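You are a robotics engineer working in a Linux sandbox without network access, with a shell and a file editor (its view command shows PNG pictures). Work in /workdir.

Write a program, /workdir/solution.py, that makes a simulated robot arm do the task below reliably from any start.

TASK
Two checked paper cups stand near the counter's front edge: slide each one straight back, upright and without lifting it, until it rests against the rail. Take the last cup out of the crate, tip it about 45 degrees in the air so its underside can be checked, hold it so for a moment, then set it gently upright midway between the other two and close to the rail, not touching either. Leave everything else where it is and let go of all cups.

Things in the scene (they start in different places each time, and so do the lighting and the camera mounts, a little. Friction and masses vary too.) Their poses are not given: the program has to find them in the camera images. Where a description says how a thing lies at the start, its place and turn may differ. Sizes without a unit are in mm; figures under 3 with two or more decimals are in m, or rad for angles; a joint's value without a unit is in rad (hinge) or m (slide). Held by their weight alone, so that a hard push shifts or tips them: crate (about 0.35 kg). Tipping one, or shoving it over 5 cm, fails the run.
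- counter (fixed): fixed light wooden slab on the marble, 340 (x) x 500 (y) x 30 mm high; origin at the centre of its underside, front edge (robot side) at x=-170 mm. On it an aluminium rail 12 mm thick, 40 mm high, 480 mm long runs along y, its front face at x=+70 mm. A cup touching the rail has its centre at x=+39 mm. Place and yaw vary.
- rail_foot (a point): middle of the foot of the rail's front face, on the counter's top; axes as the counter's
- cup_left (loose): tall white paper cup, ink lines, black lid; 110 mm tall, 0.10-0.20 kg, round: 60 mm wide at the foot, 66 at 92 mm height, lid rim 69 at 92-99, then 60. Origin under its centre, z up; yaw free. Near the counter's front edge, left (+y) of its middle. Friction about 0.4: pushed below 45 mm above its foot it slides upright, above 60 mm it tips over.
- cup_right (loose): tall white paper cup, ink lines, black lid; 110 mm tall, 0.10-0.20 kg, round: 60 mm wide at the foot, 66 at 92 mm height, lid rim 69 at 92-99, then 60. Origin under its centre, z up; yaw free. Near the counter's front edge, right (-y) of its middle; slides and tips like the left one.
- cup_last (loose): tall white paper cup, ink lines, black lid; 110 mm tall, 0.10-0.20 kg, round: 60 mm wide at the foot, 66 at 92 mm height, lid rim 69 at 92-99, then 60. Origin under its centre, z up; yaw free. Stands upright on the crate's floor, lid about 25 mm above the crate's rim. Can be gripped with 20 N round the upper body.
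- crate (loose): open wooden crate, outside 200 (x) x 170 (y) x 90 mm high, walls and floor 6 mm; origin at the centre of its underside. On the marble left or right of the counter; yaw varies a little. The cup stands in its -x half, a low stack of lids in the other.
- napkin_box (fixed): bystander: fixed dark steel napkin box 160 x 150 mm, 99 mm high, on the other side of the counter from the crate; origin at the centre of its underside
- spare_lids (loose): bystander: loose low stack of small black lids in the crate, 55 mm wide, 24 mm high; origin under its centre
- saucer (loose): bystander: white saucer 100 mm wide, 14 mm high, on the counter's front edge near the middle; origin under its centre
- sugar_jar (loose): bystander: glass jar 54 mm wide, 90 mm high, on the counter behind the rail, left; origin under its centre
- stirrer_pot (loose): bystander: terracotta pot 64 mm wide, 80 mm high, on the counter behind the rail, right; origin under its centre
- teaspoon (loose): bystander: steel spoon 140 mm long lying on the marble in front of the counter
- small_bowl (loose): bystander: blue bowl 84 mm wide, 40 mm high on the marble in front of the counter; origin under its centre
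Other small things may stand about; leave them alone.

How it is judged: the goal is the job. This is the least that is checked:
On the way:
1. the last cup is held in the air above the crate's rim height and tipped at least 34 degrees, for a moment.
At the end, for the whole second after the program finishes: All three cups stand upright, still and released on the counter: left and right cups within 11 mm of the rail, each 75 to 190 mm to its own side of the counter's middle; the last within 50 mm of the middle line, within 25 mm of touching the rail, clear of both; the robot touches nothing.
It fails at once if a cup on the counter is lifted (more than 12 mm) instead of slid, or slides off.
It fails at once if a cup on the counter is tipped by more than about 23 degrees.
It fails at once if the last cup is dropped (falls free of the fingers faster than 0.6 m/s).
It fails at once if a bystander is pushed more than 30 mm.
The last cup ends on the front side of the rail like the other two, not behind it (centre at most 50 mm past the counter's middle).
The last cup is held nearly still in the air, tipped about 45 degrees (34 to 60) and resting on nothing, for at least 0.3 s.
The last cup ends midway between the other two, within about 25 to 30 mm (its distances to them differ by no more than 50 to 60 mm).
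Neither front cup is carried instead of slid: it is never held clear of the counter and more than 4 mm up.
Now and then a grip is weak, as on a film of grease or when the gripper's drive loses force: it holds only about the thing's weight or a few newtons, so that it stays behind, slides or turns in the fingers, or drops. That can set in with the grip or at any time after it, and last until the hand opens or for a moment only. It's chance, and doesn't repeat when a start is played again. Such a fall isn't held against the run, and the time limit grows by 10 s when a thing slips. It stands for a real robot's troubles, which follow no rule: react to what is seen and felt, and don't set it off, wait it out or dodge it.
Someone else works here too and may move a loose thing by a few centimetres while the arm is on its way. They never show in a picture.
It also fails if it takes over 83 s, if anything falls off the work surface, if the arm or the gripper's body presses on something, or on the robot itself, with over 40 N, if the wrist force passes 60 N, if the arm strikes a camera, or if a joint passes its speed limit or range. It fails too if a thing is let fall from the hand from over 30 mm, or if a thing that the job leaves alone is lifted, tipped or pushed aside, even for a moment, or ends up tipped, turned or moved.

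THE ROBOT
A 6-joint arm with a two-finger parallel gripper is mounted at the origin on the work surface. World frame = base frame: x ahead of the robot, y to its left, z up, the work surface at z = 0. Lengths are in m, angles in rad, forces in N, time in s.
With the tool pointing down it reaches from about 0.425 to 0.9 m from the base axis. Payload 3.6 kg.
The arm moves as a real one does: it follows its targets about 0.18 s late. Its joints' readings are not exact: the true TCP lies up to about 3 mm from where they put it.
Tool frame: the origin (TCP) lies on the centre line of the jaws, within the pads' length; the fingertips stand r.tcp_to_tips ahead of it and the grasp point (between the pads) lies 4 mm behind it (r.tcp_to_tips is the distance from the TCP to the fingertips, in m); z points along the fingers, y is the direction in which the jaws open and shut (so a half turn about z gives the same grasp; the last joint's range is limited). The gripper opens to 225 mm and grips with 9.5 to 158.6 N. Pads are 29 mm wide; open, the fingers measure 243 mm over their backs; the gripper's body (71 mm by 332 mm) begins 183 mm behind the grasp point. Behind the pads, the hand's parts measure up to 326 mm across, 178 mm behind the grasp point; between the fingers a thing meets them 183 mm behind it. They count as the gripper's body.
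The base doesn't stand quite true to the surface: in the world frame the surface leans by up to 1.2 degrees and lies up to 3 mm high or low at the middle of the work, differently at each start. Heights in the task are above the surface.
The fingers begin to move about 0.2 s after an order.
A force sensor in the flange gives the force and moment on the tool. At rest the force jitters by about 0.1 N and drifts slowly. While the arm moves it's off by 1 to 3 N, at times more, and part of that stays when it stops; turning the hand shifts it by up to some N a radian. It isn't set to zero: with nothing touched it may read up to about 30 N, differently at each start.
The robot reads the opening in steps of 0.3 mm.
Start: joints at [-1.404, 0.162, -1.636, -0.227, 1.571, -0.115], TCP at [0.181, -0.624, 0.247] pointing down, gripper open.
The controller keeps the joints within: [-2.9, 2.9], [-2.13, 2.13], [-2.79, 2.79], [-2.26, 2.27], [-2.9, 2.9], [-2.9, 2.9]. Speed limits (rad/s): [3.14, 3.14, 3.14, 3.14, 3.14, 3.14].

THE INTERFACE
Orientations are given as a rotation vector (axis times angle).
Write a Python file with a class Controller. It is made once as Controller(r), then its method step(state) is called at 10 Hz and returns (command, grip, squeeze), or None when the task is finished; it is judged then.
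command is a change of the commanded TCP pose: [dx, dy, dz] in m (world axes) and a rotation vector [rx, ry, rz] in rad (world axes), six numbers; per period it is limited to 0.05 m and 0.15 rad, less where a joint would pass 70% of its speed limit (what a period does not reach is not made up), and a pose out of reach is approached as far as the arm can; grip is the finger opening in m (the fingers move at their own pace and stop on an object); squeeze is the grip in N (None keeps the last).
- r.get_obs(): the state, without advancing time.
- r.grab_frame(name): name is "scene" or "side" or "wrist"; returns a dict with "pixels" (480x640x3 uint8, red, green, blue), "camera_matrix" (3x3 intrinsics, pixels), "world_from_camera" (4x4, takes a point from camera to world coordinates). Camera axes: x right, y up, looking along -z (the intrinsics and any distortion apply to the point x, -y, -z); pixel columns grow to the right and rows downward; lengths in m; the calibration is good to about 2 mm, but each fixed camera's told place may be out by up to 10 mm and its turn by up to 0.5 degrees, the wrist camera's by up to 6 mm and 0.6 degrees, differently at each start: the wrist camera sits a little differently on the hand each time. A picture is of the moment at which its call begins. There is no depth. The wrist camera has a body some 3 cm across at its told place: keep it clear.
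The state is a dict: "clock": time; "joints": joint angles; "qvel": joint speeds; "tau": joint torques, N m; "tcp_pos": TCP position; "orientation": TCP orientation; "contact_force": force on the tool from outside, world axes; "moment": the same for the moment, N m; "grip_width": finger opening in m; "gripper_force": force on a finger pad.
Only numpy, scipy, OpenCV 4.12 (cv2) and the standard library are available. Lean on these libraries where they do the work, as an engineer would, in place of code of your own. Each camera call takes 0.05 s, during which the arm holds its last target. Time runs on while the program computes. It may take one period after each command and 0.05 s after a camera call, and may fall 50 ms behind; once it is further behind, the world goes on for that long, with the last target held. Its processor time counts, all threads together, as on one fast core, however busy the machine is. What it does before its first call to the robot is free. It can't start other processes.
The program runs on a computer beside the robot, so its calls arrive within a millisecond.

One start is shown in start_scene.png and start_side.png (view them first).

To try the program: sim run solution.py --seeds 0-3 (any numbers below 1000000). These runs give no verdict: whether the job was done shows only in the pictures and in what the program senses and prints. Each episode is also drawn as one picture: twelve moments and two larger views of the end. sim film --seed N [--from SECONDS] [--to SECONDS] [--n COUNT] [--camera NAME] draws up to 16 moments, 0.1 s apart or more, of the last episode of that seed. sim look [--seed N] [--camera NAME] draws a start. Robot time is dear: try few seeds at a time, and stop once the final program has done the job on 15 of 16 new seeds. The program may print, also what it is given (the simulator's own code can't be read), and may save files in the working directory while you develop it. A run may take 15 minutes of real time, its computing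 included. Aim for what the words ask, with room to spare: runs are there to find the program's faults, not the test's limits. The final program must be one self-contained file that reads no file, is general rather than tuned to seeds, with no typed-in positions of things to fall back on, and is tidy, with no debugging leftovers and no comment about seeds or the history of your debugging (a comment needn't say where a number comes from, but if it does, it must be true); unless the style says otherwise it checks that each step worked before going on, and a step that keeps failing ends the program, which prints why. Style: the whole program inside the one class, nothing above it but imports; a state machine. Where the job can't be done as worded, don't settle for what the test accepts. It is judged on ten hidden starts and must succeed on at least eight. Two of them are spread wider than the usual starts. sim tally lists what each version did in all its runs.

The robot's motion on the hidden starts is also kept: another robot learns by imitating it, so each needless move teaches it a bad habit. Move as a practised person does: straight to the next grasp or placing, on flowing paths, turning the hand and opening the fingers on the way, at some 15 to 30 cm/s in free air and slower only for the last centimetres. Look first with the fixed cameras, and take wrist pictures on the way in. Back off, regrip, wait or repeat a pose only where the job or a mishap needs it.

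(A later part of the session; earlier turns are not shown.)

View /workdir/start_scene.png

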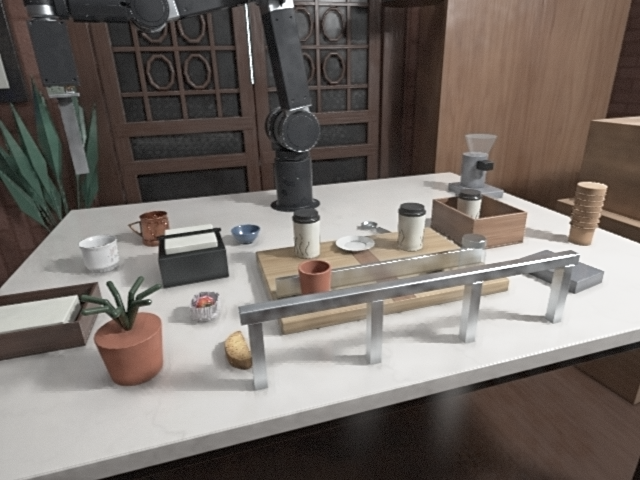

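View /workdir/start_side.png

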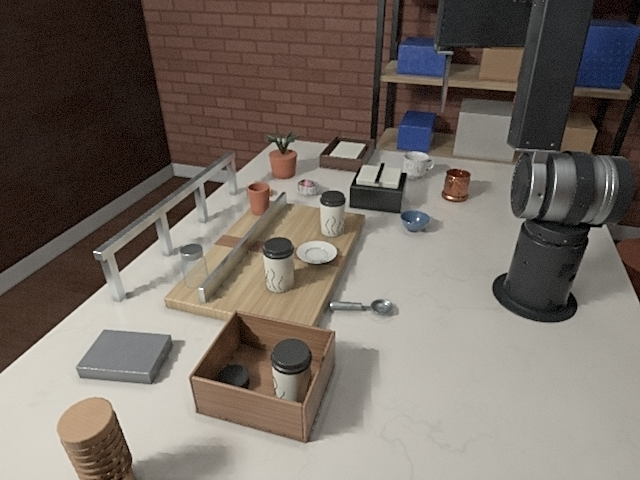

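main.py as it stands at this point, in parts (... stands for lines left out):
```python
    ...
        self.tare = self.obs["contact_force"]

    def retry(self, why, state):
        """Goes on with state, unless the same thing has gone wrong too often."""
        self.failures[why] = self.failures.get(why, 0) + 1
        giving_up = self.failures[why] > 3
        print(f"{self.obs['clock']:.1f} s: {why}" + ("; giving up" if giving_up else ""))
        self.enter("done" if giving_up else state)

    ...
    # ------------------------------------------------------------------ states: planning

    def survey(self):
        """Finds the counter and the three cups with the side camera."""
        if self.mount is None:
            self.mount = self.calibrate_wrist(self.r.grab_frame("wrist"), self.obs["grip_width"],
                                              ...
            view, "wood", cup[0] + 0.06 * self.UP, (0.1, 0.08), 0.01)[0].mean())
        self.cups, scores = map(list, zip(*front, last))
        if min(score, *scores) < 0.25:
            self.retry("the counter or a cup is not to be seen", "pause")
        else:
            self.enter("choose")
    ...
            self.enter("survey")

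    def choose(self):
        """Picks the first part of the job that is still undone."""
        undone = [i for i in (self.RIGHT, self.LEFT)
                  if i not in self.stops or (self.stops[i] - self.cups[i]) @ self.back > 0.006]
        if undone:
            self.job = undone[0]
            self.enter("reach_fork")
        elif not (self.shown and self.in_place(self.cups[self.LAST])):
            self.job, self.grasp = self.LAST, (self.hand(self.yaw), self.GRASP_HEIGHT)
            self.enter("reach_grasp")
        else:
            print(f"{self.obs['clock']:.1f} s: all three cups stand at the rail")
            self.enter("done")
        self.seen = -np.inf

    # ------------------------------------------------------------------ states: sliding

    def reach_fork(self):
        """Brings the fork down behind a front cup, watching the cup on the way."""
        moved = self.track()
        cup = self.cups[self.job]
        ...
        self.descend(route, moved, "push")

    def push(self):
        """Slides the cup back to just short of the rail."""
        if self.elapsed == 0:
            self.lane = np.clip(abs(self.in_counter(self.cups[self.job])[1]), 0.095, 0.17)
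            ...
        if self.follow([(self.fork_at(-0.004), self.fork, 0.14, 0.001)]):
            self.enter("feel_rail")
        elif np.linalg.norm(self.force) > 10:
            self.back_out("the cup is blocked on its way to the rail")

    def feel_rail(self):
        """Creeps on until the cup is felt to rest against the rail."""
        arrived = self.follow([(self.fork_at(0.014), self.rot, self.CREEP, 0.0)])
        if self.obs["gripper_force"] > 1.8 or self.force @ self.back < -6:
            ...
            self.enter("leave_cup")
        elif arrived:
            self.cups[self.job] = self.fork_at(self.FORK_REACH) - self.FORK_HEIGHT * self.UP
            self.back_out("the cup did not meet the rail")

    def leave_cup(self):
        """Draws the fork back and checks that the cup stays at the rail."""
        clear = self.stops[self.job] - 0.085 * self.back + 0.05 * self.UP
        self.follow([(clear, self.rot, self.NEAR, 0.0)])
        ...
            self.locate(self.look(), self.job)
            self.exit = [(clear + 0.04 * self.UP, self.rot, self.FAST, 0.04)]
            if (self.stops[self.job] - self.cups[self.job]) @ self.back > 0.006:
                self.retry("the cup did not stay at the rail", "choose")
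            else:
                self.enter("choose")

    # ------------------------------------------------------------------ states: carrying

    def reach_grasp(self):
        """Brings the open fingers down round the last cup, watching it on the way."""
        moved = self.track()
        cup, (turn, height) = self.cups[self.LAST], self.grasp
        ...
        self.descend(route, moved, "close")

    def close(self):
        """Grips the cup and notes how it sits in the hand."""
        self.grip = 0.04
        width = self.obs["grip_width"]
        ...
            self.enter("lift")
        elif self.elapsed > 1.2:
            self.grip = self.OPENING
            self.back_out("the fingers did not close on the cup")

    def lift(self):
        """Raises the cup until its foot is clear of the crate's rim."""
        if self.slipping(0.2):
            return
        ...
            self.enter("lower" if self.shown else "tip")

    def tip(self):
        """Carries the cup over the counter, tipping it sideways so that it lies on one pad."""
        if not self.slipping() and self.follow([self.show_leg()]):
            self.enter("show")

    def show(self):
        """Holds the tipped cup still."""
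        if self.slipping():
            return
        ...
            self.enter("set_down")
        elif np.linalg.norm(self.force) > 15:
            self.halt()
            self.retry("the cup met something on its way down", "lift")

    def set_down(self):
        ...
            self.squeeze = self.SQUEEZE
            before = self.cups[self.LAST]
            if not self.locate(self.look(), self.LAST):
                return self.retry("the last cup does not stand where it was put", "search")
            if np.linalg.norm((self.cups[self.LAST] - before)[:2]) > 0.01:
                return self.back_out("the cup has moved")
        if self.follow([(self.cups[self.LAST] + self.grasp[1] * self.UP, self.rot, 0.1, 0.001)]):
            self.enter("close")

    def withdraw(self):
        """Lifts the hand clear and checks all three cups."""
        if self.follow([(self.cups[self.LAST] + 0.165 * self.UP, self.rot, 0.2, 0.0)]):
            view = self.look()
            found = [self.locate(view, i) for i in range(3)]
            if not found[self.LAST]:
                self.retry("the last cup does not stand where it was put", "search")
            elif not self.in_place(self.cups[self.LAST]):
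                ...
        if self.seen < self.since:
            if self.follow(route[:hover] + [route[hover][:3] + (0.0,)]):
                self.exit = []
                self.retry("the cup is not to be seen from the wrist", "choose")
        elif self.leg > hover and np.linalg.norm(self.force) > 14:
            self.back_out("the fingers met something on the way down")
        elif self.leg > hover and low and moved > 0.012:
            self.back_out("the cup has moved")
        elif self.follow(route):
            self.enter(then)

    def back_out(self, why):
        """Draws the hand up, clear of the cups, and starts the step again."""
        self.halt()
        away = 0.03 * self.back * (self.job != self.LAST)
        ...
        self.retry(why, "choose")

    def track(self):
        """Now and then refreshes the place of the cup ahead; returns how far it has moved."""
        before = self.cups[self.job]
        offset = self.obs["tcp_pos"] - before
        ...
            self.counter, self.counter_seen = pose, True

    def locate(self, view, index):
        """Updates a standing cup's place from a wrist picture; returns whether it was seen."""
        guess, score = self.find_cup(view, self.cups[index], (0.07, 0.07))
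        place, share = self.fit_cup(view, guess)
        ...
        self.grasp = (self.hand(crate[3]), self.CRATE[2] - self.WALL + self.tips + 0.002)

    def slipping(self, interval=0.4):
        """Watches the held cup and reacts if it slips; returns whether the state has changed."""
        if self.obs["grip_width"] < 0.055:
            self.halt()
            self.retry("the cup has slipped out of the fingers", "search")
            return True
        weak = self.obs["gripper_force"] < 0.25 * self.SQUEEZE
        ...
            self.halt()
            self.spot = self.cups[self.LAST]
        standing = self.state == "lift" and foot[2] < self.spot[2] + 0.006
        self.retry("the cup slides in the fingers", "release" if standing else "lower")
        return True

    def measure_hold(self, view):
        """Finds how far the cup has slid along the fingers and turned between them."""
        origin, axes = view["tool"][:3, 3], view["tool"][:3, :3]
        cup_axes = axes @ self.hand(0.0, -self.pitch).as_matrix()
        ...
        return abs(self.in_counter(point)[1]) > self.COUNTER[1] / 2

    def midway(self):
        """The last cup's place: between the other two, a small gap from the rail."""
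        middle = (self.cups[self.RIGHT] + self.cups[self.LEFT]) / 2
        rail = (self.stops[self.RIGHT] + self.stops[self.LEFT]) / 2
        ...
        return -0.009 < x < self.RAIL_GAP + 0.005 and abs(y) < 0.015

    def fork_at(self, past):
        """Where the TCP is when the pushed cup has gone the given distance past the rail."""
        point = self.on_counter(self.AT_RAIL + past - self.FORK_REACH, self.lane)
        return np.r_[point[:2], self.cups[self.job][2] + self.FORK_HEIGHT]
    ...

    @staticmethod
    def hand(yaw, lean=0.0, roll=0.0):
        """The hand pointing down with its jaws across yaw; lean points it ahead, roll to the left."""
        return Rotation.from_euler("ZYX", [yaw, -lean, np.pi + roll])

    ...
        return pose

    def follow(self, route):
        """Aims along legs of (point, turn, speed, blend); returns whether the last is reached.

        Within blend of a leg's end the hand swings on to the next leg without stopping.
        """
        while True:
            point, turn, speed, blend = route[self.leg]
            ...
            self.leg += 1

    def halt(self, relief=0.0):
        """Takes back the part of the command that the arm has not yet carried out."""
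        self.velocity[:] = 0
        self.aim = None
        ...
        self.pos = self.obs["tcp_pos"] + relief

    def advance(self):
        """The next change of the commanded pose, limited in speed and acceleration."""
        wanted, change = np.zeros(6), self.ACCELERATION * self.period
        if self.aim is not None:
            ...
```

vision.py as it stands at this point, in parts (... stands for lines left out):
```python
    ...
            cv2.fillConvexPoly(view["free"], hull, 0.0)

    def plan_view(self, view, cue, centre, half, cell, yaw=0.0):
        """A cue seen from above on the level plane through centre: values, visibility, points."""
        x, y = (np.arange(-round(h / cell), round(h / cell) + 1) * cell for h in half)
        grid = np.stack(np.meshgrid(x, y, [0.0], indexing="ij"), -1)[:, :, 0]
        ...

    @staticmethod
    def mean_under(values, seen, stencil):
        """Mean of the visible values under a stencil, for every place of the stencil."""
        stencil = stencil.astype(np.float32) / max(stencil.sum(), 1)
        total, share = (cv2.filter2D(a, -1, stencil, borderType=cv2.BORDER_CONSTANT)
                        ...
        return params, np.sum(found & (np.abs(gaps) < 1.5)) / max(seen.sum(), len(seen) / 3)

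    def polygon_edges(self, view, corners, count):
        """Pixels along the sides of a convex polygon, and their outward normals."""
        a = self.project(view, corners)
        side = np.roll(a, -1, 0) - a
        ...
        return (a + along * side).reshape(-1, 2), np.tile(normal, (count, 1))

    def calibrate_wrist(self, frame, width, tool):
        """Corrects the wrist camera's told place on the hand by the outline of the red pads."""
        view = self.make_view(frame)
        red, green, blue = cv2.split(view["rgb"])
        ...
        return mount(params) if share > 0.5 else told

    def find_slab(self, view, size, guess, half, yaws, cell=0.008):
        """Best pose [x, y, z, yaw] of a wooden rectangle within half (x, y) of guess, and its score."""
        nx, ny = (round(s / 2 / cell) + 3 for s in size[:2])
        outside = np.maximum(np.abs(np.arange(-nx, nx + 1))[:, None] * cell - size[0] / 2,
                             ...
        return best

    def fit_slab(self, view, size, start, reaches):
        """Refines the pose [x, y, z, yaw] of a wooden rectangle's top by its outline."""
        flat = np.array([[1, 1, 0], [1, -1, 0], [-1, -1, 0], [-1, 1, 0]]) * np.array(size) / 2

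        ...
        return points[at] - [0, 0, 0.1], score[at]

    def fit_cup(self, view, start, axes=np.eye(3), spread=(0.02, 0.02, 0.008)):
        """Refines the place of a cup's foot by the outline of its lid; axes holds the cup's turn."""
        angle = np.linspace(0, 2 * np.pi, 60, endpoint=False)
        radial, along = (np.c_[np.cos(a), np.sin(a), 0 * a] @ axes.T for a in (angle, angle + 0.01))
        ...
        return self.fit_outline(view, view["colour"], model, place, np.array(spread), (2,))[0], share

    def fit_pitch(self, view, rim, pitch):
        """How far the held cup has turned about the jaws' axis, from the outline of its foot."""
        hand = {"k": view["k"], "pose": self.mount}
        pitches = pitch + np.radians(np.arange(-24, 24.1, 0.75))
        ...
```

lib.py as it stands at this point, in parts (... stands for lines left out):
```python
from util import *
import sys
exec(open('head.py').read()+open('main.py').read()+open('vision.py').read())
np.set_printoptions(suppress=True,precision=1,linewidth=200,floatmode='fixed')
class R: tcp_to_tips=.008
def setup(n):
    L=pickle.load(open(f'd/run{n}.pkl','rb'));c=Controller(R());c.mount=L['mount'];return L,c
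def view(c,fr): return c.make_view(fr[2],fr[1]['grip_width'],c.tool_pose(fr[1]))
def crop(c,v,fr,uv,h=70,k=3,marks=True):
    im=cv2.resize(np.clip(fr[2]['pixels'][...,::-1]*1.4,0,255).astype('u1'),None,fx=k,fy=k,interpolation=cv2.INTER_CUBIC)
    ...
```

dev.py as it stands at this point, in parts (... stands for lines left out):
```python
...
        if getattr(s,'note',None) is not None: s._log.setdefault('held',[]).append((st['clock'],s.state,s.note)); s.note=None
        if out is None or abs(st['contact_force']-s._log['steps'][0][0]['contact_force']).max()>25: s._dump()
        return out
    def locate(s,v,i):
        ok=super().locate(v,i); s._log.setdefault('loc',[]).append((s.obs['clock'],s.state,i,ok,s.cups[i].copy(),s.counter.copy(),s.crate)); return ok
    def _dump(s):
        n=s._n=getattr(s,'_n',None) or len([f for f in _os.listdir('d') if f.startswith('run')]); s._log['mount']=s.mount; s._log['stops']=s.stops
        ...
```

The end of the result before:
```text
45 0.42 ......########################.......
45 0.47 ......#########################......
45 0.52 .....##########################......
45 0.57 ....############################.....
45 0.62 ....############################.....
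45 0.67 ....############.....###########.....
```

```bash
cd /workdir; cat > solution.py <<'E'
import cv2
import numpy as np
from scipy.ndimage import maximum_filter1d
from scipy.optimize import least_squares
from scipy.spatial.transform import Rotation


class Controller:
    """Slides two cups back to the rail, then shows a third and sets it down between them.

    A state machine: each state is a method that aims the hand and names the next state.
    The side camera gives the layout; the wrist camera refines each place on the way in.

        survey -> choose -> reach_fork -> push -> feel_rail -> leave_cup -> choose
        choose -> reach_grasp -> close -> lift -> tip -> show -> lower -> set_down
               -> release -> withdraw -> choose -> done
        after a slip: release -> regrip -> close
        after a drop: search -> choose, or search -> reach_fallen -> right_fallen -> set_down

    Lengths are in m. A standing cup's place is the centre of its foot.
    """

    UP = np.array([0.0, 0.0, 1.0])
    RIGHT, LEFT, LAST = range(3)
    RETRIES = 3

    # Things
    COUNTER = (0.340, 0.500, 0.030)
    CRATE = (0.200, 0.170, 0.090)
    WALL = 0.006
    RAIL = 0.070                    # counter x of the rail's front face
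    AT_RAIL = 0.039                 # counter x of a cup that touches the rail
    CUP_HEIGHT = 0.110
    CUP_RADIUS = 0.032
    RIM_HEIGHT = 0.096
    FOOT = 0.029                    # radius of a cup's foot as seen
    LID = ((0.0333, 0.093), (0.0333, 0.099), (0.029, 0.110))    # rings as seen: radius, height

    # Hand
    PAD_WIDTH = 0.029
    PAD_LENGTH = 0.103
    PAD_SETBACK = 0.0024            # a pad's red face is seen this far outside the opening
    FINGER = 0.009
    BODY = (0.071, 0.332, 0.187)    # thickness, width, distance behind the TCP

    # Sliding: the fingers form a fork that leans back, so that its tips meet the cup low down
    FORK = 0.036
    FORK_HEIGHT = 0.028
    FORK_REACH = 0.038              # from the TCP to the centre of the cup in the fork
    FORK_LEAN = ((0.34, 0.45), (0.02, 0.15))    # less near the base, where the elbow meets its limit

    # Carrying
    OPENING = 0.092
    GRASP_HEIGHT = 0.045
    SQUEEZE, FIRM = 20.0, 28.0
    TILT = np.radians(46)
    RAIL_GAP = 0.012

    # Motion
    FAST, NEAR, CREEP = 0.28, 0.16, 0.010
    ACCELERATION = 0.6
    LEVER = 0.2                     # a turn of 1 rad counts as this much travel

    def __init__(self, r):
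        self.r = r
        self.tips = r.tcp_to_tips
        self.state, self.since, self.leg = "survey", 0.0, 0
        self.failures = {}
        self.obs = self.tare = None
        self.pos = self.rot = self.aim = None       # commanded pose, and where it is heading
        self.velocity, self.recall, self.period = np.zeros(6), np.zeros(3), 0.1
        self.grip, self.squeeze = self.FORK, self.SQUEEZE
        self.lead_in = []           # legs that take the hand clear before the next route
        self.mount = None           # wrist camera in the tool frame
        self.looked = self.seen = -np.inf
        self.counter = self.crate = None            # x, y, z of the top, and yaw
        self.counter_refined = False
        self.cups = [None] * 3
        self.stops = {}             # where each front cup was felt to meet the rail
        self.job = None             # the cup being worked on
        self.fork = self.lane = None
        self.grasp = None           # the hand's turn and its height above the cup's foot
        self.held = None            # centre of the held cup's rim in the tool frame
        self.pitches = []           # last sightings of its turn about the jaws' axis
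        self.slid = 0.0
        self.shown = False
        self.target = None          # where the TCP creeps to in set_down
        self.after_release = None
        self.lost = None            # where a dropped cup is looked for
        self.fallen = None          # the hand's yaw and lean for a cup lying on its side

    def step(self, state):
        self.obs, self.aim, self.period = state, None, 0.1
        if self.pos is None:
            self.pos, self.rot = state["tcp_pos"].copy(), Rotation.from_rotvec(state["orientation"])
        previous = None
        while self.state not in (previous, "done"):
            previous = self.state
            getattr(self, self.state)()
        if self.state == "done":
            return None
        return self.advance(), self.grip, self.squeeze

    def enter(self, state):
        self.state, self.since, self.leg = state, self.obs["clock"], 0
        self.tare = self.obs["contact_force"]

    def retry(self, why, state):
        """Goes on with state, unless the same thing has gone wrong too often."""
        self.failures[why] = self.failures.get(why, 0) + 1
        giving_up = self.failures[why] > self.RETRIES
        print(f"{self.obs['clock']:.1f} s: {why}" + ("; giving up" if giving_up else ""))
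        self.enter("done" if giving_up else state)

    @property
    def elapsed(self):
        return self.obs["clock"] - self.since

    @property
    def force(self):
        """Change of the force on the tool since the state began."""
        return self.obs["contact_force"] - self.tare

    # ------------------------------------------------------------------ states: planning

    def survey(self):
        """Finds the counter and the three cups with the side camera."""
        if self.mount is None:
            self.mount = self.calibrate_wrist(self.r.grab_frame("wrist"))
        view = self.make_view(self.r.grab_frame("side"))
        height = self.COUNTER[2]
        self.counter, score = self.find_slab(view, self.COUNTER, np.array([0.6, 0, height / 2]),
                                             (0.2, 0.28), np.radians(np.arange(-21, 22, 3)))
        self.counter[2] = height
        front = [self.find_cup(view, self.on_counter(-0.06, side * 0.145), (0.11, 0.1))
                 for side in (-1, 1)]
        beside = [self.find_cup(view, self.on_counter(-0.12, side * 0.44, self.WALL - height), (0.19, 0.15))
                  for side in (-1, 1)]
        last = max(beside, key=lambda cup: cup[1] + self.plan_view(
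            view, "wood", cup[0] + 0.06 * self.UP, (0.1, 0.08), 0.01)[0].mean())
        self.cups, scores = map(list, zip(*front, last))
        if min(score, *scores) < 0.25:
            self.retry("the counter or a cup is not to be seen", "survey")
        else:
            self.enter("choose")

    def choose(self):
        """Picks the first part of the job that is still undone."""
        self.seen = -np.inf
        undone = [i for i in (self.RIGHT, self.LEFT) if not self.at_rail(i)]
        if undone:
            self.job = undone[0]
            self.enter("reach_fork")
        elif not (self.shown and self.in_place()):
            self.job, self.grasp = self.LAST, (self.hand(self.yaw), self.GRASP_HEIGHT)
            self.enter("reach_grasp")
        else:
            print(f"{self.obs['clock']:.1f} s: all three cups stand at the rail")
            self.enter("done")

    # ------------------------------------------------------------------ states: sliding

    def reach_fork(self):
        """Brings the fork down behind a front cup, watching the cup on the way."""
        moved = self.track()
        cup = self.cups[self.job]
        behind = cup - 0.068 * self.back + self.FORK_HEIGHT * self.UP
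        self.fork = self.hand(self.yaw, np.interp(np.linalg.norm(behind[:2]), *self.FORK_LEAN))
        self.lane = np.clip(abs(self.in_counter(cup)[1]), 0.095, 0.17) * (1 if self.job == self.LEFT else -1)
        if self.leg >= len(self.lead_in):
            self.grip = self.FORK
        self.approach([(cup - 0.075 * self.back + 0.165 * self.UP, self.fork, self.FAST, 0.05),
                       (behind, self.fork, 0.2, 0.014)], moved, "push")

    def push(self):
        """Slides the cup back to just short of the rail."""
        if np.linalg.norm(self.force) > 12:
            self.cups[self.job] = self.in_fork()
            self.back_out("the cup is blocked on its way to the rail")
        elif self.follow([(self.fork_at(-0.004), self.fork, 0.14, 0.001)]):
            self.enter("feel_rail")

    def feel_rail(self):
        """Creeps on until the cup is felt to rest against the rail."""
        if self.obs["gripper_force"] > 1.8 or self.force @ self.back < -6:
            self.cups[self.job] = self.stops[self.job] = self.in_fork()
            self.halt()
            self.enter("leave_cup")
        elif self.follow([(self.fork_at(0.016), self.fork, self.CREEP, 0.0)]):
            self.cups[self.job] = self.in_fork()
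            self.back_out("the cup did not meet the rail")

    def leave_cup(self):
        """Draws the fork back and checks that the cup stays at the rail."""
        clear = self.stops[self.job] - 0.085 * self.back + 0.05 * self.UP
        self.follow([(clear, self.fork, self.NEAR, 0.0)])
        if self.elapsed > 0.35:
            self.lead_in = [(clear + 0.04 * self.UP, self.fork, self.FAST, 0.04)]
            self.locate(self.look(), self.job)
            if self.at_rail(self.job):
                self.enter("choose")
            else:
                self.retry("the cup did not stay at the rail", "choose")

    # ------------------------------------------------------------------ states: carrying

    def reach_grasp(self):
        """Brings the open fingers down round the last cup, watching it on the way."""
        moved = self.track()
        cup, (turn, height) = self.cups[self.LAST], self.grasp
        if self.leg >= len(self.lead_in):
            self.grip, self.squeeze = self.OPENING, self.SQUEEZE
        self.approach([(np.r_[cup[:2], self.level + 0.17], turn, self.FAST, 0.035),
                       (cup + 0.125 * self.UP, turn, self.NEAR, 0.015),
                       (cup + height * self.UP, turn, self.NEAR, 0.001)], moved, "close")

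    def close(self):
        """Grips the cup and notes how it sits in the hand."""
        if self.gripped():
            tool = self.tool_pose(self.obs)
            rim = self.cups[self.LAST] + self.RIM_HEIGHT * self.UP
            self.held = (rim - tool[:3, 3]) @ tool[:3, :3] * [1, 0, 1]
            self.pitches, self.slid = [0.0] * 3, 0.0
            self.enter("lift")
        elif self.elapsed > 1.3:
            self.grip = self.OPENING
            self.back_out("the fingers did not close on the cup")

    def lift(self):
        """Raises the cup until its foot is clear of the crate's rim."""
        top = np.r_[self.cups[self.LAST][:2], self.carry_height]
        if not self.slipped(0.2) and self.follow([self.foot_at(top, self.grasp[0], 0.2, 0.025)]):
            if self.shown:
                self.plan_lowering()
            self.enter("lower" if self.shown else "tip")

    def tip(self):
        """Carries the cup over the counter, tipping it sideways so that it lies on one pad."""
        if not self.slipped() and self.follow([self.show_leg(self.TILT, 0.0)]):
            self.enter("show")

    def show(self):
        """Holds the tipped cup still."""
        if self.slipped():
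            return
        self.follow([self.show_leg(self.TILT, 0.0)])
        if self.elapsed > 0.95:
            axis = self.tool_pose(self.obs)[:3, :3] @ (self.held_foot() - self.held) / self.RIM_HEIGHT
            self.shown = abs(np.arccos(-axis[2]) - self.TILT) < 0.15
            self.plan_lowering()
            if self.shown:
                self.enter("lower")
            else:
                self.retry("the cup was not tipped as far as asked", "lower")

    def lower(self):
        """Rights the cup and brings it to just above its place, passing well clear of the rail."""
        if self.slipped():
            return
        place, turn = self.midway(), self.hand(self.yaw)
        route = [self.foot_at(place - 0.03 * self.back + 0.055 * self.UP, turn, 0.22, 0.018),
                 self.foot_at(place + 0.022 * self.UP, turn, 0.1, 0.007),
                 self.foot_at(place + 0.004 * self.UP, turn, 0.06, 0.001)]
        if np.linalg.norm(self.force) > 15 and self.elapsed > 0.4:
            self.halt(0.002 * self.UP)
            self.measure_hold(self.look())
            self.lead_in = [(self.pos + 0.03 * self.UP - 0.01 * self.back, self.rot, 0.1, 0.005)]
            self.retry("the cup met something on its way down", "lower")
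        elif self.follow(self.lead_in + route):
            self.cups[self.LAST], self.grasp = place, (turn, self.GRASP_HEIGHT)
            self.begin_set_down("withdraw" if self.shown else "regrip")

    def set_down(self):
        """Creeps down until the cup is felt to rest."""
        if self.follow([(self.target, self.rot, self.CREEP, 0.0)]) or self.force[2] > 4.5:
            self.halt(0.001 * self.UP)
            self.enter("release")

    def release(self):
        self.grip, self.lead_in = self.OPENING, []
        if self.obs["grip_width"] > 0.078:
            self.enter(self.after_release)
        elif self.elapsed > 1.5:
            self.retry("the fingers do not open", "release")

    def withdraw(self):
        """Lifts the hand clear and checks all three cups."""
        if self.follow([(self.cups[self.LAST] + 0.165 * self.UP, self.rot, 0.2, 0.0)]):
            view = self.look()
            found = [self.locate(view, i) for i in range(3)]
            if not found[self.LAST]:
                self.lose("the last cup does not stand where it was put", self.cups[self.LAST])
            elif self.at_rail(self.RIGHT) and self.at_rail(self.LEFT) and self.in_place():
                self.enter("choose")
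            else:
                self.retry("a cup stands off its place", "choose")

    # ------------------------------------------------------------------ states: after a mishap

    def put_back(self):
        """Lowers a cup that slides while being lifted to where it stood."""
        if self.slipped(0.2):
            return
        source = self.cups[self.LAST]
        if self.foot_now()[2] < source[2] + 0.005 or self.force[2] > 10:
            self.halt()
            self.after_release = "regrip"
            self.enter("release")
        elif self.follow([self.foot_at(source + 0.004 * self.UP, self.grasp[0], 0.08, 0.001)]):
            self.begin_set_down("regrip")

    def regrip(self):
        """Takes the cup again where it was put down."""
        if self.elapsed == 0:
            self.squeeze, before = self.SQUEEZE, self.cups[self.LAST]
            if not self.locate(self.look(), self.LAST):
                self.lose("the last cup does not stand where it was put", before)
                return
            if np.linalg.norm((self.cups[self.LAST] - before)[:2]) > 0.01:
                self.back_out("the cup has moved")
                return
        if self.follow([(self.cups[self.LAST] + self.grasp[1] * self.UP, self.grasp[0], 0.1, 0.001)]):
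            self.enter("close")

    def search(self):
        """Looks from above for the last cup, standing or lying, and waits for it to be still."""
        self.grip, self.squeeze = self.OPENING, self.SQUEEZE
        above = np.r_[(self.lost - 0.04 * self.back)[:2], self.level + 0.2]
        arrived = self.follow(self.lead_in + [(above, self.hand(self.yaw), 0.2, 0.0)])
        if not arrived or self.obs["clock"] < self.looked + 0.4:
            return
        view = self.look()
        self.lead_in = []
        for height in (self.level, self.level - self.COUNTER[2] + self.WALL / 2):
            self.cups[self.LAST] = np.r_[self.lost[:2], height]
            if self.locate(view, self.LAST, (0.16, 0.25)):
                self.enter("choose")
                return
        middle, heading, score = self.find_fallen(self.without_others(view, self.LAST))
        still = np.linalg.norm(middle - self.lost) < 0.005
        if score < 0.25:
            self.lost = self.on_counter(-0.06, self.in_counter(self.lost)[1] / 2)
            self.retry("the last cup is neither standing nearby nor lying on the counter", "search")
        elif still:
            self.plan_righting(middle, heading)
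        else:
            self.lost = middle
            if self.elapsed > 6:
                self.retry("the fallen cup does not come to rest", "search")

    def reach_fallen(self):
        """Brings the fingers down on both sides of the lying cup."""
        turn = self.hand(*self.fallen)
        if self.leg == 1 and np.linalg.norm(self.force) > 16:
            self.lose("the fingers met something beside the fallen cup", self.lost)
        elif self.follow([(self.lost + 0.115 * self.UP, turn, 0.22, 0.01),
                          (self.lost + 0.004 * self.UP, turn, 0.07, 0.001)]):
            self.enter("grip_fallen")

    def grip_fallen(self):
        self.squeeze = self.FIRM
        if self.gripped():
            self.enter("right_fallen")
        elif self.elapsed > 1.3:
            self.lose("the fingers did not close on the fallen cup", self.lost)

    def right_fallen(self):
        """Stands the cup on a free part of the counter, or without a lean lays it there crosswise."""
        yaw, lean = self.fallen
        across = self.yaw + np.copysign(np.pi / 2, yaw - self.yaw)
        turn = self.hand(across, -lean)
        spot = self.on_counter(-0.08, np.copysign(0.15, self.in_counter(self.lost)[1]))
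        spot[2] = self.level + (self.CUP_HEIGHT / 2 if lean else self.CUP_RADIUS) + 0.008
        if self.obs["grip_width"] < 0.05:
            self.lose("the cup has slipped out of the fingers", self.obs["tcp_pos"])
        elif self.follow([(self.lost + 0.08 * self.UP, self.hand(yaw, lean), 0.12, 0.02),
                          (spot + 0.04 * self.UP, turn, 0.2, 0.008), (spot, turn, 0.06, 0.001)]):
            self.lost = spot
            self.begin_set_down("leave_fallen")

    def leave_fallen(self):
        """Draws the hand back along its fingers."""
        if self.follow([(self.lost + self.rot.apply([0, 0, -0.06]) + 0.07 * self.UP, self.rot, self.NEAR, 0.02)]):
            self.enter("search")

    # ------------------------------------------------------------------ watching and reacting

    def approach(self, route, moved, then):
        """Follows a route to a cup, but goes on from its first leg only with the cup in sight."""
        descending = self.leg > len(self.lead_in)
        low = self.obs["tcp_pos"][2] < self.cups[self.job][2] + self.CUP_HEIGHT + 0.015
        if not descending:
            self.tare = self.obs["contact_force"]
        if self.seen < self.since:
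            arrived = self.follow(self.lead_in + [route[0][:3] + (0.0,)])
            if arrived and self.looked == self.obs["clock"]:
                self.lead_in = []
                self.retry("the cup is not to be seen from the wrist", "choose")
        elif descending and np.linalg.norm(self.force) > 12:
            self.back_out("the fingers met something on the way down")
        elif descending and low and moved > 0.012:
            self.back_out("the cup has moved")
        elif self.follow(self.lead_in + route):
            self.enter(then)

    def back_out(self, why):
        """Draws the hand up, clear of the cups, and starts the step again."""
        self.halt()
        away = self.pos - 0.03 * self.back * (self.job != self.LAST)
        self.lead_in = [(away, self.rot, 0.1, 0.01),
                        (np.r_[away[:2], self.level + 0.165], self.rot, self.NEAR, 0.02)]
        self.retry(why, "choose")

    def lose(self, why, point):
        """Raises the hand and starts a search for the last cup near a point."""
        self.halt()
        self.lost = point
        self.lead_in = [(np.r_[self.pos[:2], max(self.pos[2], self.level + 0.15)], self.rot, self.NEAR, 0.02)]
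        self.retry(why, "search")

    def track(self):
        """Now and then refreshes the place of the cup ahead; returns how far it has moved."""
        before = self.cups[self.job]
        offset = self.obs["tcp_pos"] - before
        if self.obs["clock"] < self.looked + 0.4 or np.linalg.norm(offset[:2]) > 0.2 or offset[2] < 0.07:
            return 0.0
        view = self.look()
        window = 0.15 if self.failures else 0.08
        if not self.locate(view, self.job, (window, window)):
            return 0.0
        self.seen = self.obs["clock"]
        if offset[2] > 0.13 and self.job == self.LAST:
            self.plan_grasp(view)
        elif offset[2] > 0.13:
            self.refine_counter(view)
        return np.linalg.norm((self.cups[self.job] - before)[:2])

    def locate(self, view, index, half=(0.08, 0.08)):
        """Updates a standing cup's place from a wrist picture; returns whether it was seen."""
        guess, score = self.find_cup(self.without_others(view, index), self.cups[index], half)
        place, share = self.fit_cup(view, guess)
        found = score > 0.4 and share > 0.6 and abs(place[2] - guess[2]) < 0.022
        if found:
            self.cups[index] = place
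        return found

    def refine_counter(self, view):
        rough = self.counter
        if not self.counter_refined:
            centre = np.r_[rough[:2], self.cups[self.job][2]]
            rough, _ = self.find_slab(view, self.COUNTER, centre, (0.05, 0.06),
                                      self.yaw + np.radians([-4, -2, 0, 2, 4]))
        pose, share = self.fit_slab(view, self.COUNTER, rough, (12, 6, 3))
        if share > 0.55:
            self.counter, self.counter_refined = pose, True

    def plan_grasp(self, view):
        """Turns the jaws so that the fingers pass what is round the cup, or else grips above it."""
        cup, yaw = self.cups[self.LAST], self.yaw
        in_crate = abs(self.in_counter(cup)[1]) > self.COUNTER[1] / 2
        if in_crate:
            centre = cup + 0.03 * self.back + (self.CRATE[2] - self.WALL) * self.UP
            rough, _ = self.find_slab(view, self.CRATE, centre, (0.06, 0.06),
                                      yaw + np.radians(np.arange(-24, 25, 6)), 0.006)
            crate, share = self.fit_slab(view, self.CRATE, rough, (8, 3))
            if share < 0.55:
                return
            self.crate, yaw = crate, crate[3]
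        x, y = self.PAD_WIDTH / 2, self.OPENING / 2 + self.FINGER
        backs = np.array([[a, b, 0] for a in (-x, 0, x) for b in (-y, y)])
        for angle in sorted(np.radians(np.arange(-90, 91, 10)), key=abs):
            points = cup + self.turn(yaw + angle).apply(backs)
            if in_crate:
                reach = np.abs(self.turn(-yaw).apply(points - self.crate[:3]))[:, :2]
                clear = np.all(reach < np.array(self.CRATE[:2]) / 2 - self.WALL - 0.002)
            else:
                gaps = np.linalg.norm((points[:, None] - self.cups[:2])[..., :2], axis=2)
                clear = gaps.min() > self.CUP_RADIUS + 0.006 and self.in_counter(points)[:, 0].max() < self.RAIL
            if clear:
                self.grasp = (self.hand(yaw + angle), self.GRASP_HEIGHT)
                return
        self.grasp = (self.hand(yaw), self.CRATE[2] - self.WALL + self.tips + 0.002)

    def plan_lowering(self):
        """Keeps a cup that comes from the side high and in front of the other two."""
        from_side = abs(self.in_counter(self.foot_now())[1]) > 0.13
        self.lead_in = [self.show_leg(0.0, 0.03)] if from_side else []

    def plan_righting(self, middle, heading):
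        """Leans the hand towards the lying cup's lid, unless that is towards the base, out of reach."""
        self.lost = middle
        outward = np.cos(heading - np.arctan2(middle[1], middle[0]))
        lean = -np.pi / 4 if outward > -0.4 else 0.0
        off = np.angle(np.exp(1j * (heading - self.yaw)))
        if abs(off) > np.pi / 2:
            off, lean = off - np.copysign(np.pi, off), -lean
        self.fallen = (self.yaw + off, lean)
        self.retry("the last cup lies on its side", "reach_fallen")

    def begin_set_down(self, then):
        self.target, self.after_release = self.pos - 0.018 * self.UP, then
        self.enter("set_down")

    def gripped(self):
        """Closes the fingers; returns whether they have settled on something as wide as a cup."""
        self.grip = 0.04
        firm = self.obs["gripper_force"] > 0.5 * self.squeeze
        return 0.058 < self.obs["grip_width"] < 0.073 and (firm or self.elapsed > 0.8)

    def slipped(self, interval=0.4):
        """Watches the held cup and reacts if it slips; returns whether the state has changed."""
        if self.obs["grip_width"] < 0.055:
            self.lose("the cup has slipped out of the fingers", self.foot_now())
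            return True
        doubtful = self.obs["gripper_force"] < 0.7 * self.SQUEEZE or self.slid > 0.008
        if doubtful:
            self.squeeze, interval = self.FIRM, 0.2
        if self.obs["clock"] >= self.looked + interval:
            view = self.look()
            self.measure_hold(view)
            if self.state == "lower" and view["tool"][2, 2] < -0.95:
                self.check_neighbours(view)
        if self.slid < 0.02 or self.state in ("lower", "put_back"):
            return False
        if self.state == "lift":
            self.halt()
        else:
            self.plan_lowering()
        self.retry("the cup slides in the fingers", "put_back" if self.state == "lift" else "lower")
        return True

    def measure_hold(self, view):
        """Finds how far the cup has slid along the fingers and turned between them."""
        origin, axes = view["tool"][:3, 3], view["tool"][:3, :3]
        cup_axes = axes @ self.hand(0.0, -self.pitch).as_matrix()
        for further in np.arange(0, 0.07 - self.slid, 0.01):
            foot, share = self.fit_cup(view, origin + axes @ (self.held_foot() + [0, 0, further]), cup_axes)
            if share > 0.7:
                held = (foot + self.RIM_HEIGHT * cup_axes[:, 2] - origin) @ axes
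                self.slid += held[2] - self.held[2]
                self.held = held
                self.pitches = self.pitches[1:] + [self.fit_pitch(view, held, self.pitch)]
                return

    def check_neighbours(self, view):
        """Takes a new place for a front cup only if it has clearly been moved."""
        for index in (self.RIGHT, self.LEFT):
            before = self.cups[index]
            self.locate(view, index, (0.05, 0.05))
            if np.linalg.norm((self.cups[index] - before)[:2]) < 0.012:
                self.cups[index] = before

    # ------------------------------------------------------------------ places

    @property
    def yaw(self):
        return self.counter[3]

    @property
    def back(self):
        """Along the counter from its front edge to the rail."""
        return np.array([np.cos(self.yaw), np.sin(self.yaw), 0.0])

    @property
    def level(self):
        """Height of the counter's top, from the cups that stand on it."""
        return (self.cups[self.RIGHT][2] + self.cups[self.LEFT][2]) / 2

    @property
    def carry_height(self):
        """A height for the held cup's foot that clears the crate's rim even when tipped."""
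        rim = self.level - self.COUNTER[2] + self.CRATE[2]
        return (rim if self.crate is None else max(rim, self.crate[2])) + 0.045

    @property
    def pitch(self):
        pitch = np.median(self.pitches)
        return pitch if abs(pitch) > 0.07 else 0.0

    def on_counter(self, x, y, z=0.0):
        return self.counter[:3] + self.turn(self.yaw).apply([x, y, z])

    def in_counter(self, point):
        return self.turn(-self.yaw).apply(point - self.counter[:3])

    def midway(self):
        """The last cup's place: between the other two, a small gap from the rail."""
        middle = (self.cups[self.RIGHT] + self.cups[self.LEFT]) / 2
        rail = (self.stops[self.RIGHT] + self.stops[self.LEFT]) / 2
        return middle + ((rail - middle) @ self.back - self.RAIL_GAP) * self.back

    def at_rail(self, index):
        return (index in self.stops and (self.stops[index] - self.cups[index]) @ self.back < 0.007
                and 0.08 < abs(self.in_counter(self.cups[index])[1]) < 0.185)

    def in_place(self):
        x, y, _ = self.turn(-self.yaw).apply(self.cups[self.LAST] - self.midway())
        return -0.009 < x < self.RAIL_GAP + 0.005 and abs(y) < 0.018

    def fork_at(self, past):
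        """Where the TCP is when the pushed cup has gone the given distance past the rail."""
        point = self.on_counter(self.AT_RAIL + past - self.FORK_REACH, self.lane)
        return np.r_[point[:2], self.cups[self.job][2] + self.FORK_HEIGHT]

    def in_fork(self):
        """The place of the cup that is being pushed."""
        return np.r_[(self.obs["tcp_pos"] + self.FORK_REACH * self.back)[:2], self.cups[self.job][2]]

    def held_foot(self):
        return self.held + self.RIM_HEIGHT * np.array([np.sin(self.pitch), 0, np.cos(self.pitch)])

    def foot_now(self):
        return self.obs["tcp_pos"] + Rotation.from_rotvec(self.obs["orientation"]).apply(self.held_foot())

    def foot_at(self, point, turn, speed, blend):
        """The leg that brings the held cup's foot to a point, making up for a turn in the fingers."""
        turn = turn * Rotation.from_rotvec([0, -self.pitch, 0])
        return point - turn.apply(self.held_foot()), turn, speed, blend

    def show_leg(self, tilt, blend):
        """The leg to the free front part of the counter, the underside towards where the cup stood."""
        side = np.copysign(1, self.in_counter(self.cups[self.LAST])[1])
        foot = np.r_[self.on_counter(-0.07, side * 0.11)[:2], self.carry_height]
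        return self.foot_at(foot, self.hand(self.yaw, roll=side * tilt), 0.25, blend)

    # ------------------------------------------------------------------ motion

    @staticmethod
    def turn(yaw):
        return Rotation.from_rotvec([0.0, 0.0, yaw])

    @staticmethod
    def hand(yaw, lean=0.0, roll=0.0):
        """The hand pointing down with its jaws across yaw; lean points it ahead, roll to the left."""
        return Rotation.from_euler("ZYX", [yaw, -lean, np.pi + roll])

    @staticmethod
    def tool_pose(obs):
        pose = np.eye(4)
        pose[:3, :3], pose[:3, 3] = Rotation.from_rotvec(obs["orientation"]).as_matrix(), obs["tcp_pos"]
        return pose

    def follow(self, route):
        """Aims along legs of (point, turn, speed, blend); returns whether the last is reached.

        Within blend of a leg's end the hand swings on to the next leg without stopping.
        """
        while True:
            self.leg = min(self.leg, len(route) - 1)
            point, turn, speed, blend = route[self.leg]
            error = np.r_[point - self.pos, self.LEVER * (turn * self.rot.inv()).as_rotvec()]
            reached = np.linalg.norm(error) <= blend + 0.0005
            if not reached or self.leg == len(route) - 1:
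                self.aim = (error, speed, blend)
                return reached
            self.leg += 1

    def halt(self, relief=0.0):
        """Takes back the part of the command that the arm has not yet carried out."""
        self.velocity, self.aim = np.zeros(6), None
        self.recall = self.recall + self.obs["tcp_pos"] + relief - self.pos
        self.pos = self.obs["tcp_pos"] + relief

    def advance(self):
        """The next change of the commanded pose, limited in speed and acceleration."""
        wanted, change = np.zeros(6), self.ACCELERATION * self.period
        if self.aim is not None:
            error, speed, blend = self.aim
            distance = np.linalg.norm(error) + 1e-9
            braking = np.sqrt(1.4 * self.ACCELERATION * max(distance - 0.3 * blend, 0) + change ** 2 / 4)
            wanted = error / distance * min(speed, braking - change / 2, distance / self.period)
        gain = wanted - self.velocity
        self.velocity += gain * min(1.0, change / (np.linalg.norm(gain) + 1e-9))
        move = self.velocity * self.period
        shift, twist = move[:3], move[3:] / self.LEVER
        self.pos, self.rot = self.pos + shift, Rotation.from_rotvec(twist) * self.rot
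        recall = self.recall * min(1.0, 0.03 / (np.linalg.norm(self.recall) + 1e-9))
        self.recall = self.recall - recall
        return np.r_[shift + recall, twist]

    # ------------------------------------------------------------------ vision

    @staticmethod
    def project(view, points):
        pose, k = view["pose"], view["k"]
        p = (points - pose[:3, 3]) @ pose[:3, :3]
        depth = np.maximum(-p[..., 2], 1e-3)
        return np.stack([k[0, 2] + k[0, 0] * p[..., 0] / depth,
                         k[1, 2] - k[1, 1] * p[..., 1] / depth], -1)

    @staticmethod
    def sample(image, uv):
        return cv2.remap(image, uv.astype(np.float32), None, cv2.INTER_LINEAR)

    @staticmethod
    def circle(count):
        angle = np.linspace(0, 2 * np.pi, count, endpoint=False)
        return np.c_[np.cos(angle), np.sin(angle), np.zeros(count)]

    @staticmethod
    def make_view(frame):
        """A picture with its camera, its colour cues and a mask of the pixels that may be used."""
        red, green, blue = cv2.split(cv2.GaussianBlur(frame["pixels"], (0, 0), 0.8).astype(np.float32))
        high, low = cv2.max(cv2.max(red, green), blue), cv2.min(cv2.min(red, green), blue)
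        white = np.float32(np.percentile(low[::8, ::8], 85))
        grey = np.clip((0.34 - (high - low) / (high + 10)) / 0.14, 0, 1)
        dark = np.clip((0.66 - high / white) / 0.2, 0, 1)
        warmth = (red - blue) / (red + 10)
        return {"k": frame["camera_matrix"], "pose": frame["world_from_camera"], "free": np.ones_like(red),
                "colour": frame["pixels"] / white, "shade": (1.5 * blue - 2.5 * red) / white,
                "lid": grey * dark, "paper": grey * (1 - dark),
                "warmth": warmth, "wood": np.clip(warmth / 0.25, 0, 1),
                "pad": np.clip((red - green - np.abs(green - blue)) / (red + 10) / 0.4, 0, 1)}

    def look(self):
        """Takes a wrist picture; the time it takes lengthens this period."""
        self.looked, self.period = self.obs["clock"], 0.15
        obs = self.r.get_obs()
        return self.wrist_view(self.r.grab_frame("wrist"), obs)

    def wrist_view(self, frame, obs):
        """A view from the calibrated wrist camera, with the hand masked out."""
        view = self.make_view(frame)
        view["tool"] = self.tool_pose(obs)
        view["pose"] = view["tool"] @ self.mount
        thick, wide, root = self.BODY
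        half, gap = self.PAD_WIDTH / 2 + 0.002, obs["grip_width"] / 2
        boxes = [((-thick / 2, thick / 2), (-wide, wide), (-root - 0.002, -root))]
        boxes += [((-half, half), (side * (gap - 0.002), side * (gap + self.FINGER + 0.003)),
                   (-root, self.tips + 0.002)) for side in (-1, 1)]
        for box in boxes:
            corners = np.stack(np.meshgrid(*box), -1).reshape(-1, 3)
            pixels = self.project({"k": view["k"], "pose": self.mount}, corners)
            cv2.fillConvexPoly(view["free"], cv2.convexHull(pixels.astype(np.int32)), 0.0)
        return view

    def without_others(self, view, index):
        """The view with the lids of the other cups blanked out."""
        lid = view["lid"].copy()
        for other in {self.RIGHT, self.LEFT, self.LAST} - {index}:
            ring = self.cups[other] + 0.1 * self.UP + self.CUP_RADIUS * self.circle(16)
            cv2.fillConvexPoly(lid, np.clip(self.project(view, ring), -2000, 2000).astype(np.int32), 0.0)
        return {**view, "lid": lid}

    def plan_view(self, view, cue, centre, half, cell, yaw=0.0):
        """A cue seen from above on the level plane through centre: values, visibility, points."""
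        x, y = (np.arange(-round(h / cell), round(h / cell) + 1) * cell for h in half)
        grid = np.stack(np.meshgrid(x, y, [0.0], indexing="ij"), -1)[:, :, 0]
        points = centre + grid @ self.turn(yaw).as_matrix().T
        uv = self.project(view, points)
        return self.sample(view[cue], uv), self.sample(view["free"], uv), points

    @staticmethod
    def mean_under(values, seen, stencil):
        """Mean of the visible values under a stencil, for every place of the stencil."""
        stencil = stencil.astype(np.float32) / max(int(stencil.sum()), 1)
        total, share = (cv2.filter2D(a, -1, stencil, borderType=cv2.BORDER_CONSTANT)
                        for a in (values * seen, seen))
        return total / np.maximum(share, 0.35)

    @staticmethod
    def peak(score, points, nx=0, ny=0):
        """The point with the best score, and that score, leaving out a border of nx by ny cells."""
        inner = np.s_[nx:score.shape[0] - nx, ny:score.shape[1] - ny]
        return points[inner].reshape(-1, 3)[score[inner].argmax()], score[inner].max()

    def fit_outline(self, view, cue, model, start, spread, reaches):
        """Fits model(params) -> (edge pixels, outward normals) to the edges of a cue.

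        In a one-channel cue an edge is a fall outwards; in colour it is any change. Returns the
        parameters and the share of the visible outline that lies on an edge.
        """
        params, spread = np.array(start, float), np.array(spread)
        for reach in reaches:
            uv, normal = model(params)
            steps = np.arange(-reach - 1, reach + 1.1, 0.5)
            rays = uv[:, None] + steps[:, None] * normal[:, None]
            profile, free = self.sample(view[cue], rays), self.sample(view["free"], rays) > 0.99
            fall = profile[:, :-4] - profile[:, 4:]
            fall = (np.linalg.norm(fall, axis=2) if fall.ndim == 3 else fall) * free[:, :-4] * free[:, 4:]
            best = (fall * (1 - 0.4 * (steps[2:-2] / reach) ** 2)).argmax(1)
            mass = np.clip(fall, 0, None) ** 2 * (np.abs(np.arange(fall.shape[1]) - best[:, None]) <= 3)
            edge = uv + (mass @ steps[2:-2] / (mass.sum(1) + 1e-9))[:, None] * normal
            seen = free[:, np.abs(steps) <= 2].all(1)
            found = seen & (fall.max(1) > 0.05)

            def gaps(p):
                return ((model(p)[0] - edge) * normal).sum(1)[found]

            params = spread * least_squares(lambda p: np.r_[gaps(p * spread), p - start / spread],
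                                            params / spread, loss="cauchy", f_scale=max(1.0, reach / 5),
                                            max_nfev=6).x
        return params, np.sum(np.abs(gaps(params)) < 1.5) / max(seen.sum(), len(seen) / 3)

    def polygon_edges(self, view, corners, count):
        """Pixels along the sides of a convex polygon, and their outward normals."""
        a = self.project(view, corners)
        side = np.roll(a, -1, 0) - a
        normal = side[:, ::-1] * [1, -1] / np.linalg.norm(side, axis=1, keepdims=True)
        normal *= np.sign((normal * (a - a.mean(0))).sum(1, keepdims=True))
        along = np.linspace(0.1, 0.9, count)[:, None, None]
        return (a + along * side).reshape(-1, 2), np.tile(normal, (count, 1))

    def calibrate_wrist(self, frame):
        """Corrects the wrist camera's told place on the hand by the outline of the red pads."""
        view = self.make_view(frame)
        told = np.linalg.inv(self.tool_pose(self.obs)) @ view["pose"]
        half, tip, root = self.PAD_WIDTH / 2, self.tips + 0.001, self.tips - self.PAD_LENGTH
        pads = [np.array([[half, y, tip], [-half, y, tip], [-half, y, root], [half, y, root]])
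                for y in np.array([-1, 1]) * (self.obs["grip_width"] / 2 + self.PAD_SETBACK)]

        def mount(p):
            pose = told.copy()
            pose[:3, :3] = Rotation.from_rotvec(p[3:]).as_matrix() @ told[:3, :3]
            pose[:3, 3] += p[:3]
            return pose

        def model(p):
            edges = [self.polygon_edges({"k": view["k"], "pose": mount(p)}, pad, 10) for pad in pads]
            return [np.vstack(part) for part in zip(*edges)]

        params, share = self.fit_outline(view, "pad", model, np.zeros(6), [0.003] * 3 + [0.005] * 3, (14, 6, 3))
        return mount(params) if share > 0.5 else told

    def find_slab(self, view, size, guess, half, yaws, cell=0.008):
        """Best pose [x, y, z, yaw] of a wooden rectangle within half (x, y) of guess, and its score."""
        nx, ny = (round(s / 2 / cell) + 3 for s in size[:2])
        outside = np.maximum(np.abs(np.arange(-nx, nx + 1))[:, None] * cell - size[0] / 2,
                             np.abs(np.arange(-ny, ny + 1))[None] * cell - size[1] / 2)
        finds = []
        for yaw in yaws:
            wood, seen, points = self.plan_view(view, "wood", guess, half + cell * np.array([nx, ny]), cell, yaw)
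            point, score = self.peak(self.mean_under(wood, seen, (outside < 0) & (outside > -0.03))
                                     - self.mean_under(wood, seen, outside > 0), points, nx, ny)
            finds.append((np.r_[point, yaw], score))
        return max(finds, key=lambda find: find[1])

    def fit_slab(self, view, size, start, reaches):
        """Refines the pose [x, y, z, yaw] of a wooden rectangle's top by its outline."""
        flat = np.array([[1, 1, 0], [1, -1, 0], [-1, -1, 0], [-1, 1, 0]]) * np.array(size) / 2

        def model(p):
            return self.polygon_edges(view, p[:3] + self.turn(p[3]).apply(flat), 24)

        return self.fit_outline(view, "warmth", model, start, (0.02, 0.02, 0.004, 0.05), reaches)

    def find_cup(self, view, guess, half, cell=0.003):
        """Best place of a standing cup within half (x, y) of guess, and its score."""
        eye, plane = view["pose"][:3, 3], guess + 0.1 * self.UP
        size = round(0.075 / cell)

        def stencil(rings):
            points = np.vstack([guess + r * self.circle(24) + h * self.UP for r, h in rings])
            points = eye + (points - eye) * (plane[2] - eye[2]) / (points[:, 2:] - eye[2])
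            cells = self.turn(-self.yaw).apply(points - plane)[:, 1::-1] / cell + size
            hull = cv2.convexHull(np.round(cells * 16).astype(np.int32))
            return cv2.fillConvexPoly(np.zeros((2 * size + 1,) * 2, np.uint8), hull, 1, shift=4) > 0

        lid = stencil([(r - cell / 2, h) for r, h in self.LID])
        around = stencil([(r + 0.01, h) for r, h in self.LID]) & ~lid
        wall = stencil([(self.FOOT, 0.092), (self.FOOT, 0.070)]) & ~lid
        area = (plane, np.add(half, size * cell), cell, self.yaw)
        dark, seen, points = self.plan_view(view, "lid", *area)
        score = self.mean_under(dark, seen, lid) - self.mean_under(dark, seen, around)
        if wall.sum() > 0.3 * lid.sum():
            score *= 0.5 + 0.5 * self.mean_under(self.plan_view(view, "paper", *area)[0], seen, wall)
        point, score = self.peak(score, points, size, size)
        return point - 0.1 * self.UP, score

    def fit_cup(self, view, start, axes=np.eye(3)):
        """Refines the place of a cup's foot by the outline of its lid; axes holds the cup's turn."""
        radial = self.circle(60) @ axes.T
        rings = np.array([r * radial + h * axes[:, 2] for r, h in self.LID])
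        pixels = self.project(view, start + rings)
        tangent = np.roll(pixels[1], -1, 0) - np.roll(pixels[1], 1, 0)
        normal = tangent[:, ::-1] * [-1, 1] / np.linalg.norm(tangent, axis=1, keepdims=True)
        outline = rings[(pixels * normal).sum(2).argmax(0), np.arange(len(radial))]
        spread = (0.02, 0.02, 0.008)

        def model(p):
            return self.project(view, p + outline), normal

        place, share = self.fit_outline(view, "shade", model, start, spread, (6, 3))
        return self.fit_outline(view, "colour", model, place, spread, (2,))[0], share

    def fit_pitch(self, view, rim, pitch):
        """How far the held cup has turned about the jaws' axis, from the outline of its foot."""
        camera = {"k": view["k"], "pose": self.mount}
        pitches = pitch + np.radians(np.arange(-24, 24.1, 0.75))
        arc = np.radians(np.linspace(-42, 42, 21))[:, None]
        down = np.c_[np.sin(pitches), 0 * pitches, np.cos(pitches)][:, None]
        ahead = np.c_[np.cos(pitches), 0 * pitches, -np.sin(pitches)][:, None]
        radial = np.cos(arc) * ahead + np.sin(arc) * [0, 1, 0]
        inside, outside = (self.project(camera, rim + self.RIM_HEIGHT * down + r * radial)
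                           for r in (self.FOOT - 0.0015, self.FOOT + 0.0015))
        contrast = np.linalg.norm(self.sample(view["colour"], inside)
                                  - self.sample(view["colour"], outside), axis=2)
        beyond_lid = self.project(camera, rim + 0.037 * ahead)[:, 0, 1] > inside[:, len(arc) // 2, 1]
        score = np.percentile(contrast, 35, axis=1) * beyond_lid
        # The foot is the first good edge beyond the lid; later ones belong to the background.
        peaks = (score == maximum_filter1d(score, 11)) & (score > max(0.1, 0.6 * score.max()))
        return pitches[peaks.argmax()] if peaks.any() else pitch

    def find_fallen(self, view, cell=0.003):
        """Middle of a cup lying on the counter, its heading from foot to lid, and a score."""
        centre = np.r_[self.on_counter(-0.05, 0)[:2], self.level + self.CUP_RADIUS]
        area = (centre, (0.19, 0.31), cell, self.yaw)
        paper, seen, points = self.plan_view(view, "paper", *area)
        dark, wood = (self.plan_view(view, cue, *area)[0] for cue in ("lid", "wood"))
        x, y = np.mgrid[-24:25, -24:25] * cell

        def best_at(angle):
            along = x * np.cos(angle) + y * np.sin(angle)
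            across = np.abs(y * np.cos(angle) - x * np.sin(angle))
            body = (along > -0.052) & (along < 0.035) & (across < 0.028)
            lid = (along > 0.038) & (along < 0.053) & (across < 0.028)
            flanks = (np.abs(along) < 0.05) & (across > 0.035) & (across < 0.044)
            score = (self.mean_under((1 - wood / 2) * (1 - dark), seen, body) * self.mean_under(dark, seen, lid)
                     * (1 - self.mean_under(paper + dark, seen, flanks)))
            point, score = self.peak(score, points)
            return point, self.yaw + angle, score

        heading = max(map(best_at, np.radians(np.arange(0, 360, 15))), key=lambda find: find[2])[1]
        angles = heading - self.yaw + np.radians(np.arange(-9, 10, 3))
        return max(map(best_at, angles), key=lambda find: find[2])
E
python3 - <<'E'
s=open('lib.py').read()
s=s.replace("open('head.py').read()+open('main.py').read()+open('vision.py').read()","open('solution.py').read()").replace("c.make_view(fr[2],fr[1]['grip_width'],c.tool_pose(fr[1]))","c.wrist_view(fr[2],fr[1])")
open('lib.py','w').write(s)
w=open('wrap.txt').read()
w=w.replace("def locate(s,v,i):","def measure_hold(s,v):\n        super().measure_hold(v); s.note=(s.held_foot(),s.slid*1e3,np.degrees(s.pitches[-1]))\n    def locate(s,v,i,*a):").replace("locate(v,i);","locate(v,i,*a);")
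open('wrap.txt','w').write(w)
E
cat > t6.py <<'E'
from lib import *
import time
L,c=setup(0);c.counter=np.array([.638,.093,.024,-.03]);c.cups=[np.array([.674,-.04,.028]),np.array([.683,.217,.028]),np.array([.66,.09,.028])]
v=view(c,L['frames'][-1]);t=time.process_time();m,h,s=c.find_fallen(c.without_others(v,2));print(m*1e3,np.degrees(h),s,time.process_time()-t,c.locate(v,2,(.16,.25)))
for n in range(7,13):
    L,c=setup(n);l=L['loc'];c.counter=l[-1][5];c.cups=[x[4] for x in l[-3:]]
    v=view(c,L['frames'][-1]);print(n,c.find_fallen(c.without_others(v,2))[2],[c.locate(v,i) for i in range(3)])
E
python3 t6.py
```

```text
[620.7  84.5  60.0] 178.28112661460753 0.75811857 0.43036838499999996 False
7 0.5034111 [np.True_, np.True_, np.True_]
8 0.4051911 [np.True_, np.True_, np.True_]
9 0.5370931 [np.True_, np.True_, np.True_]
10 0.49218196 [np.True_, np.True_, np.True_]
11 0.39748833 [np.True_, np.True_, np.True_]
12 0.40954816 [np.True_, np.True_, np.True_]
```

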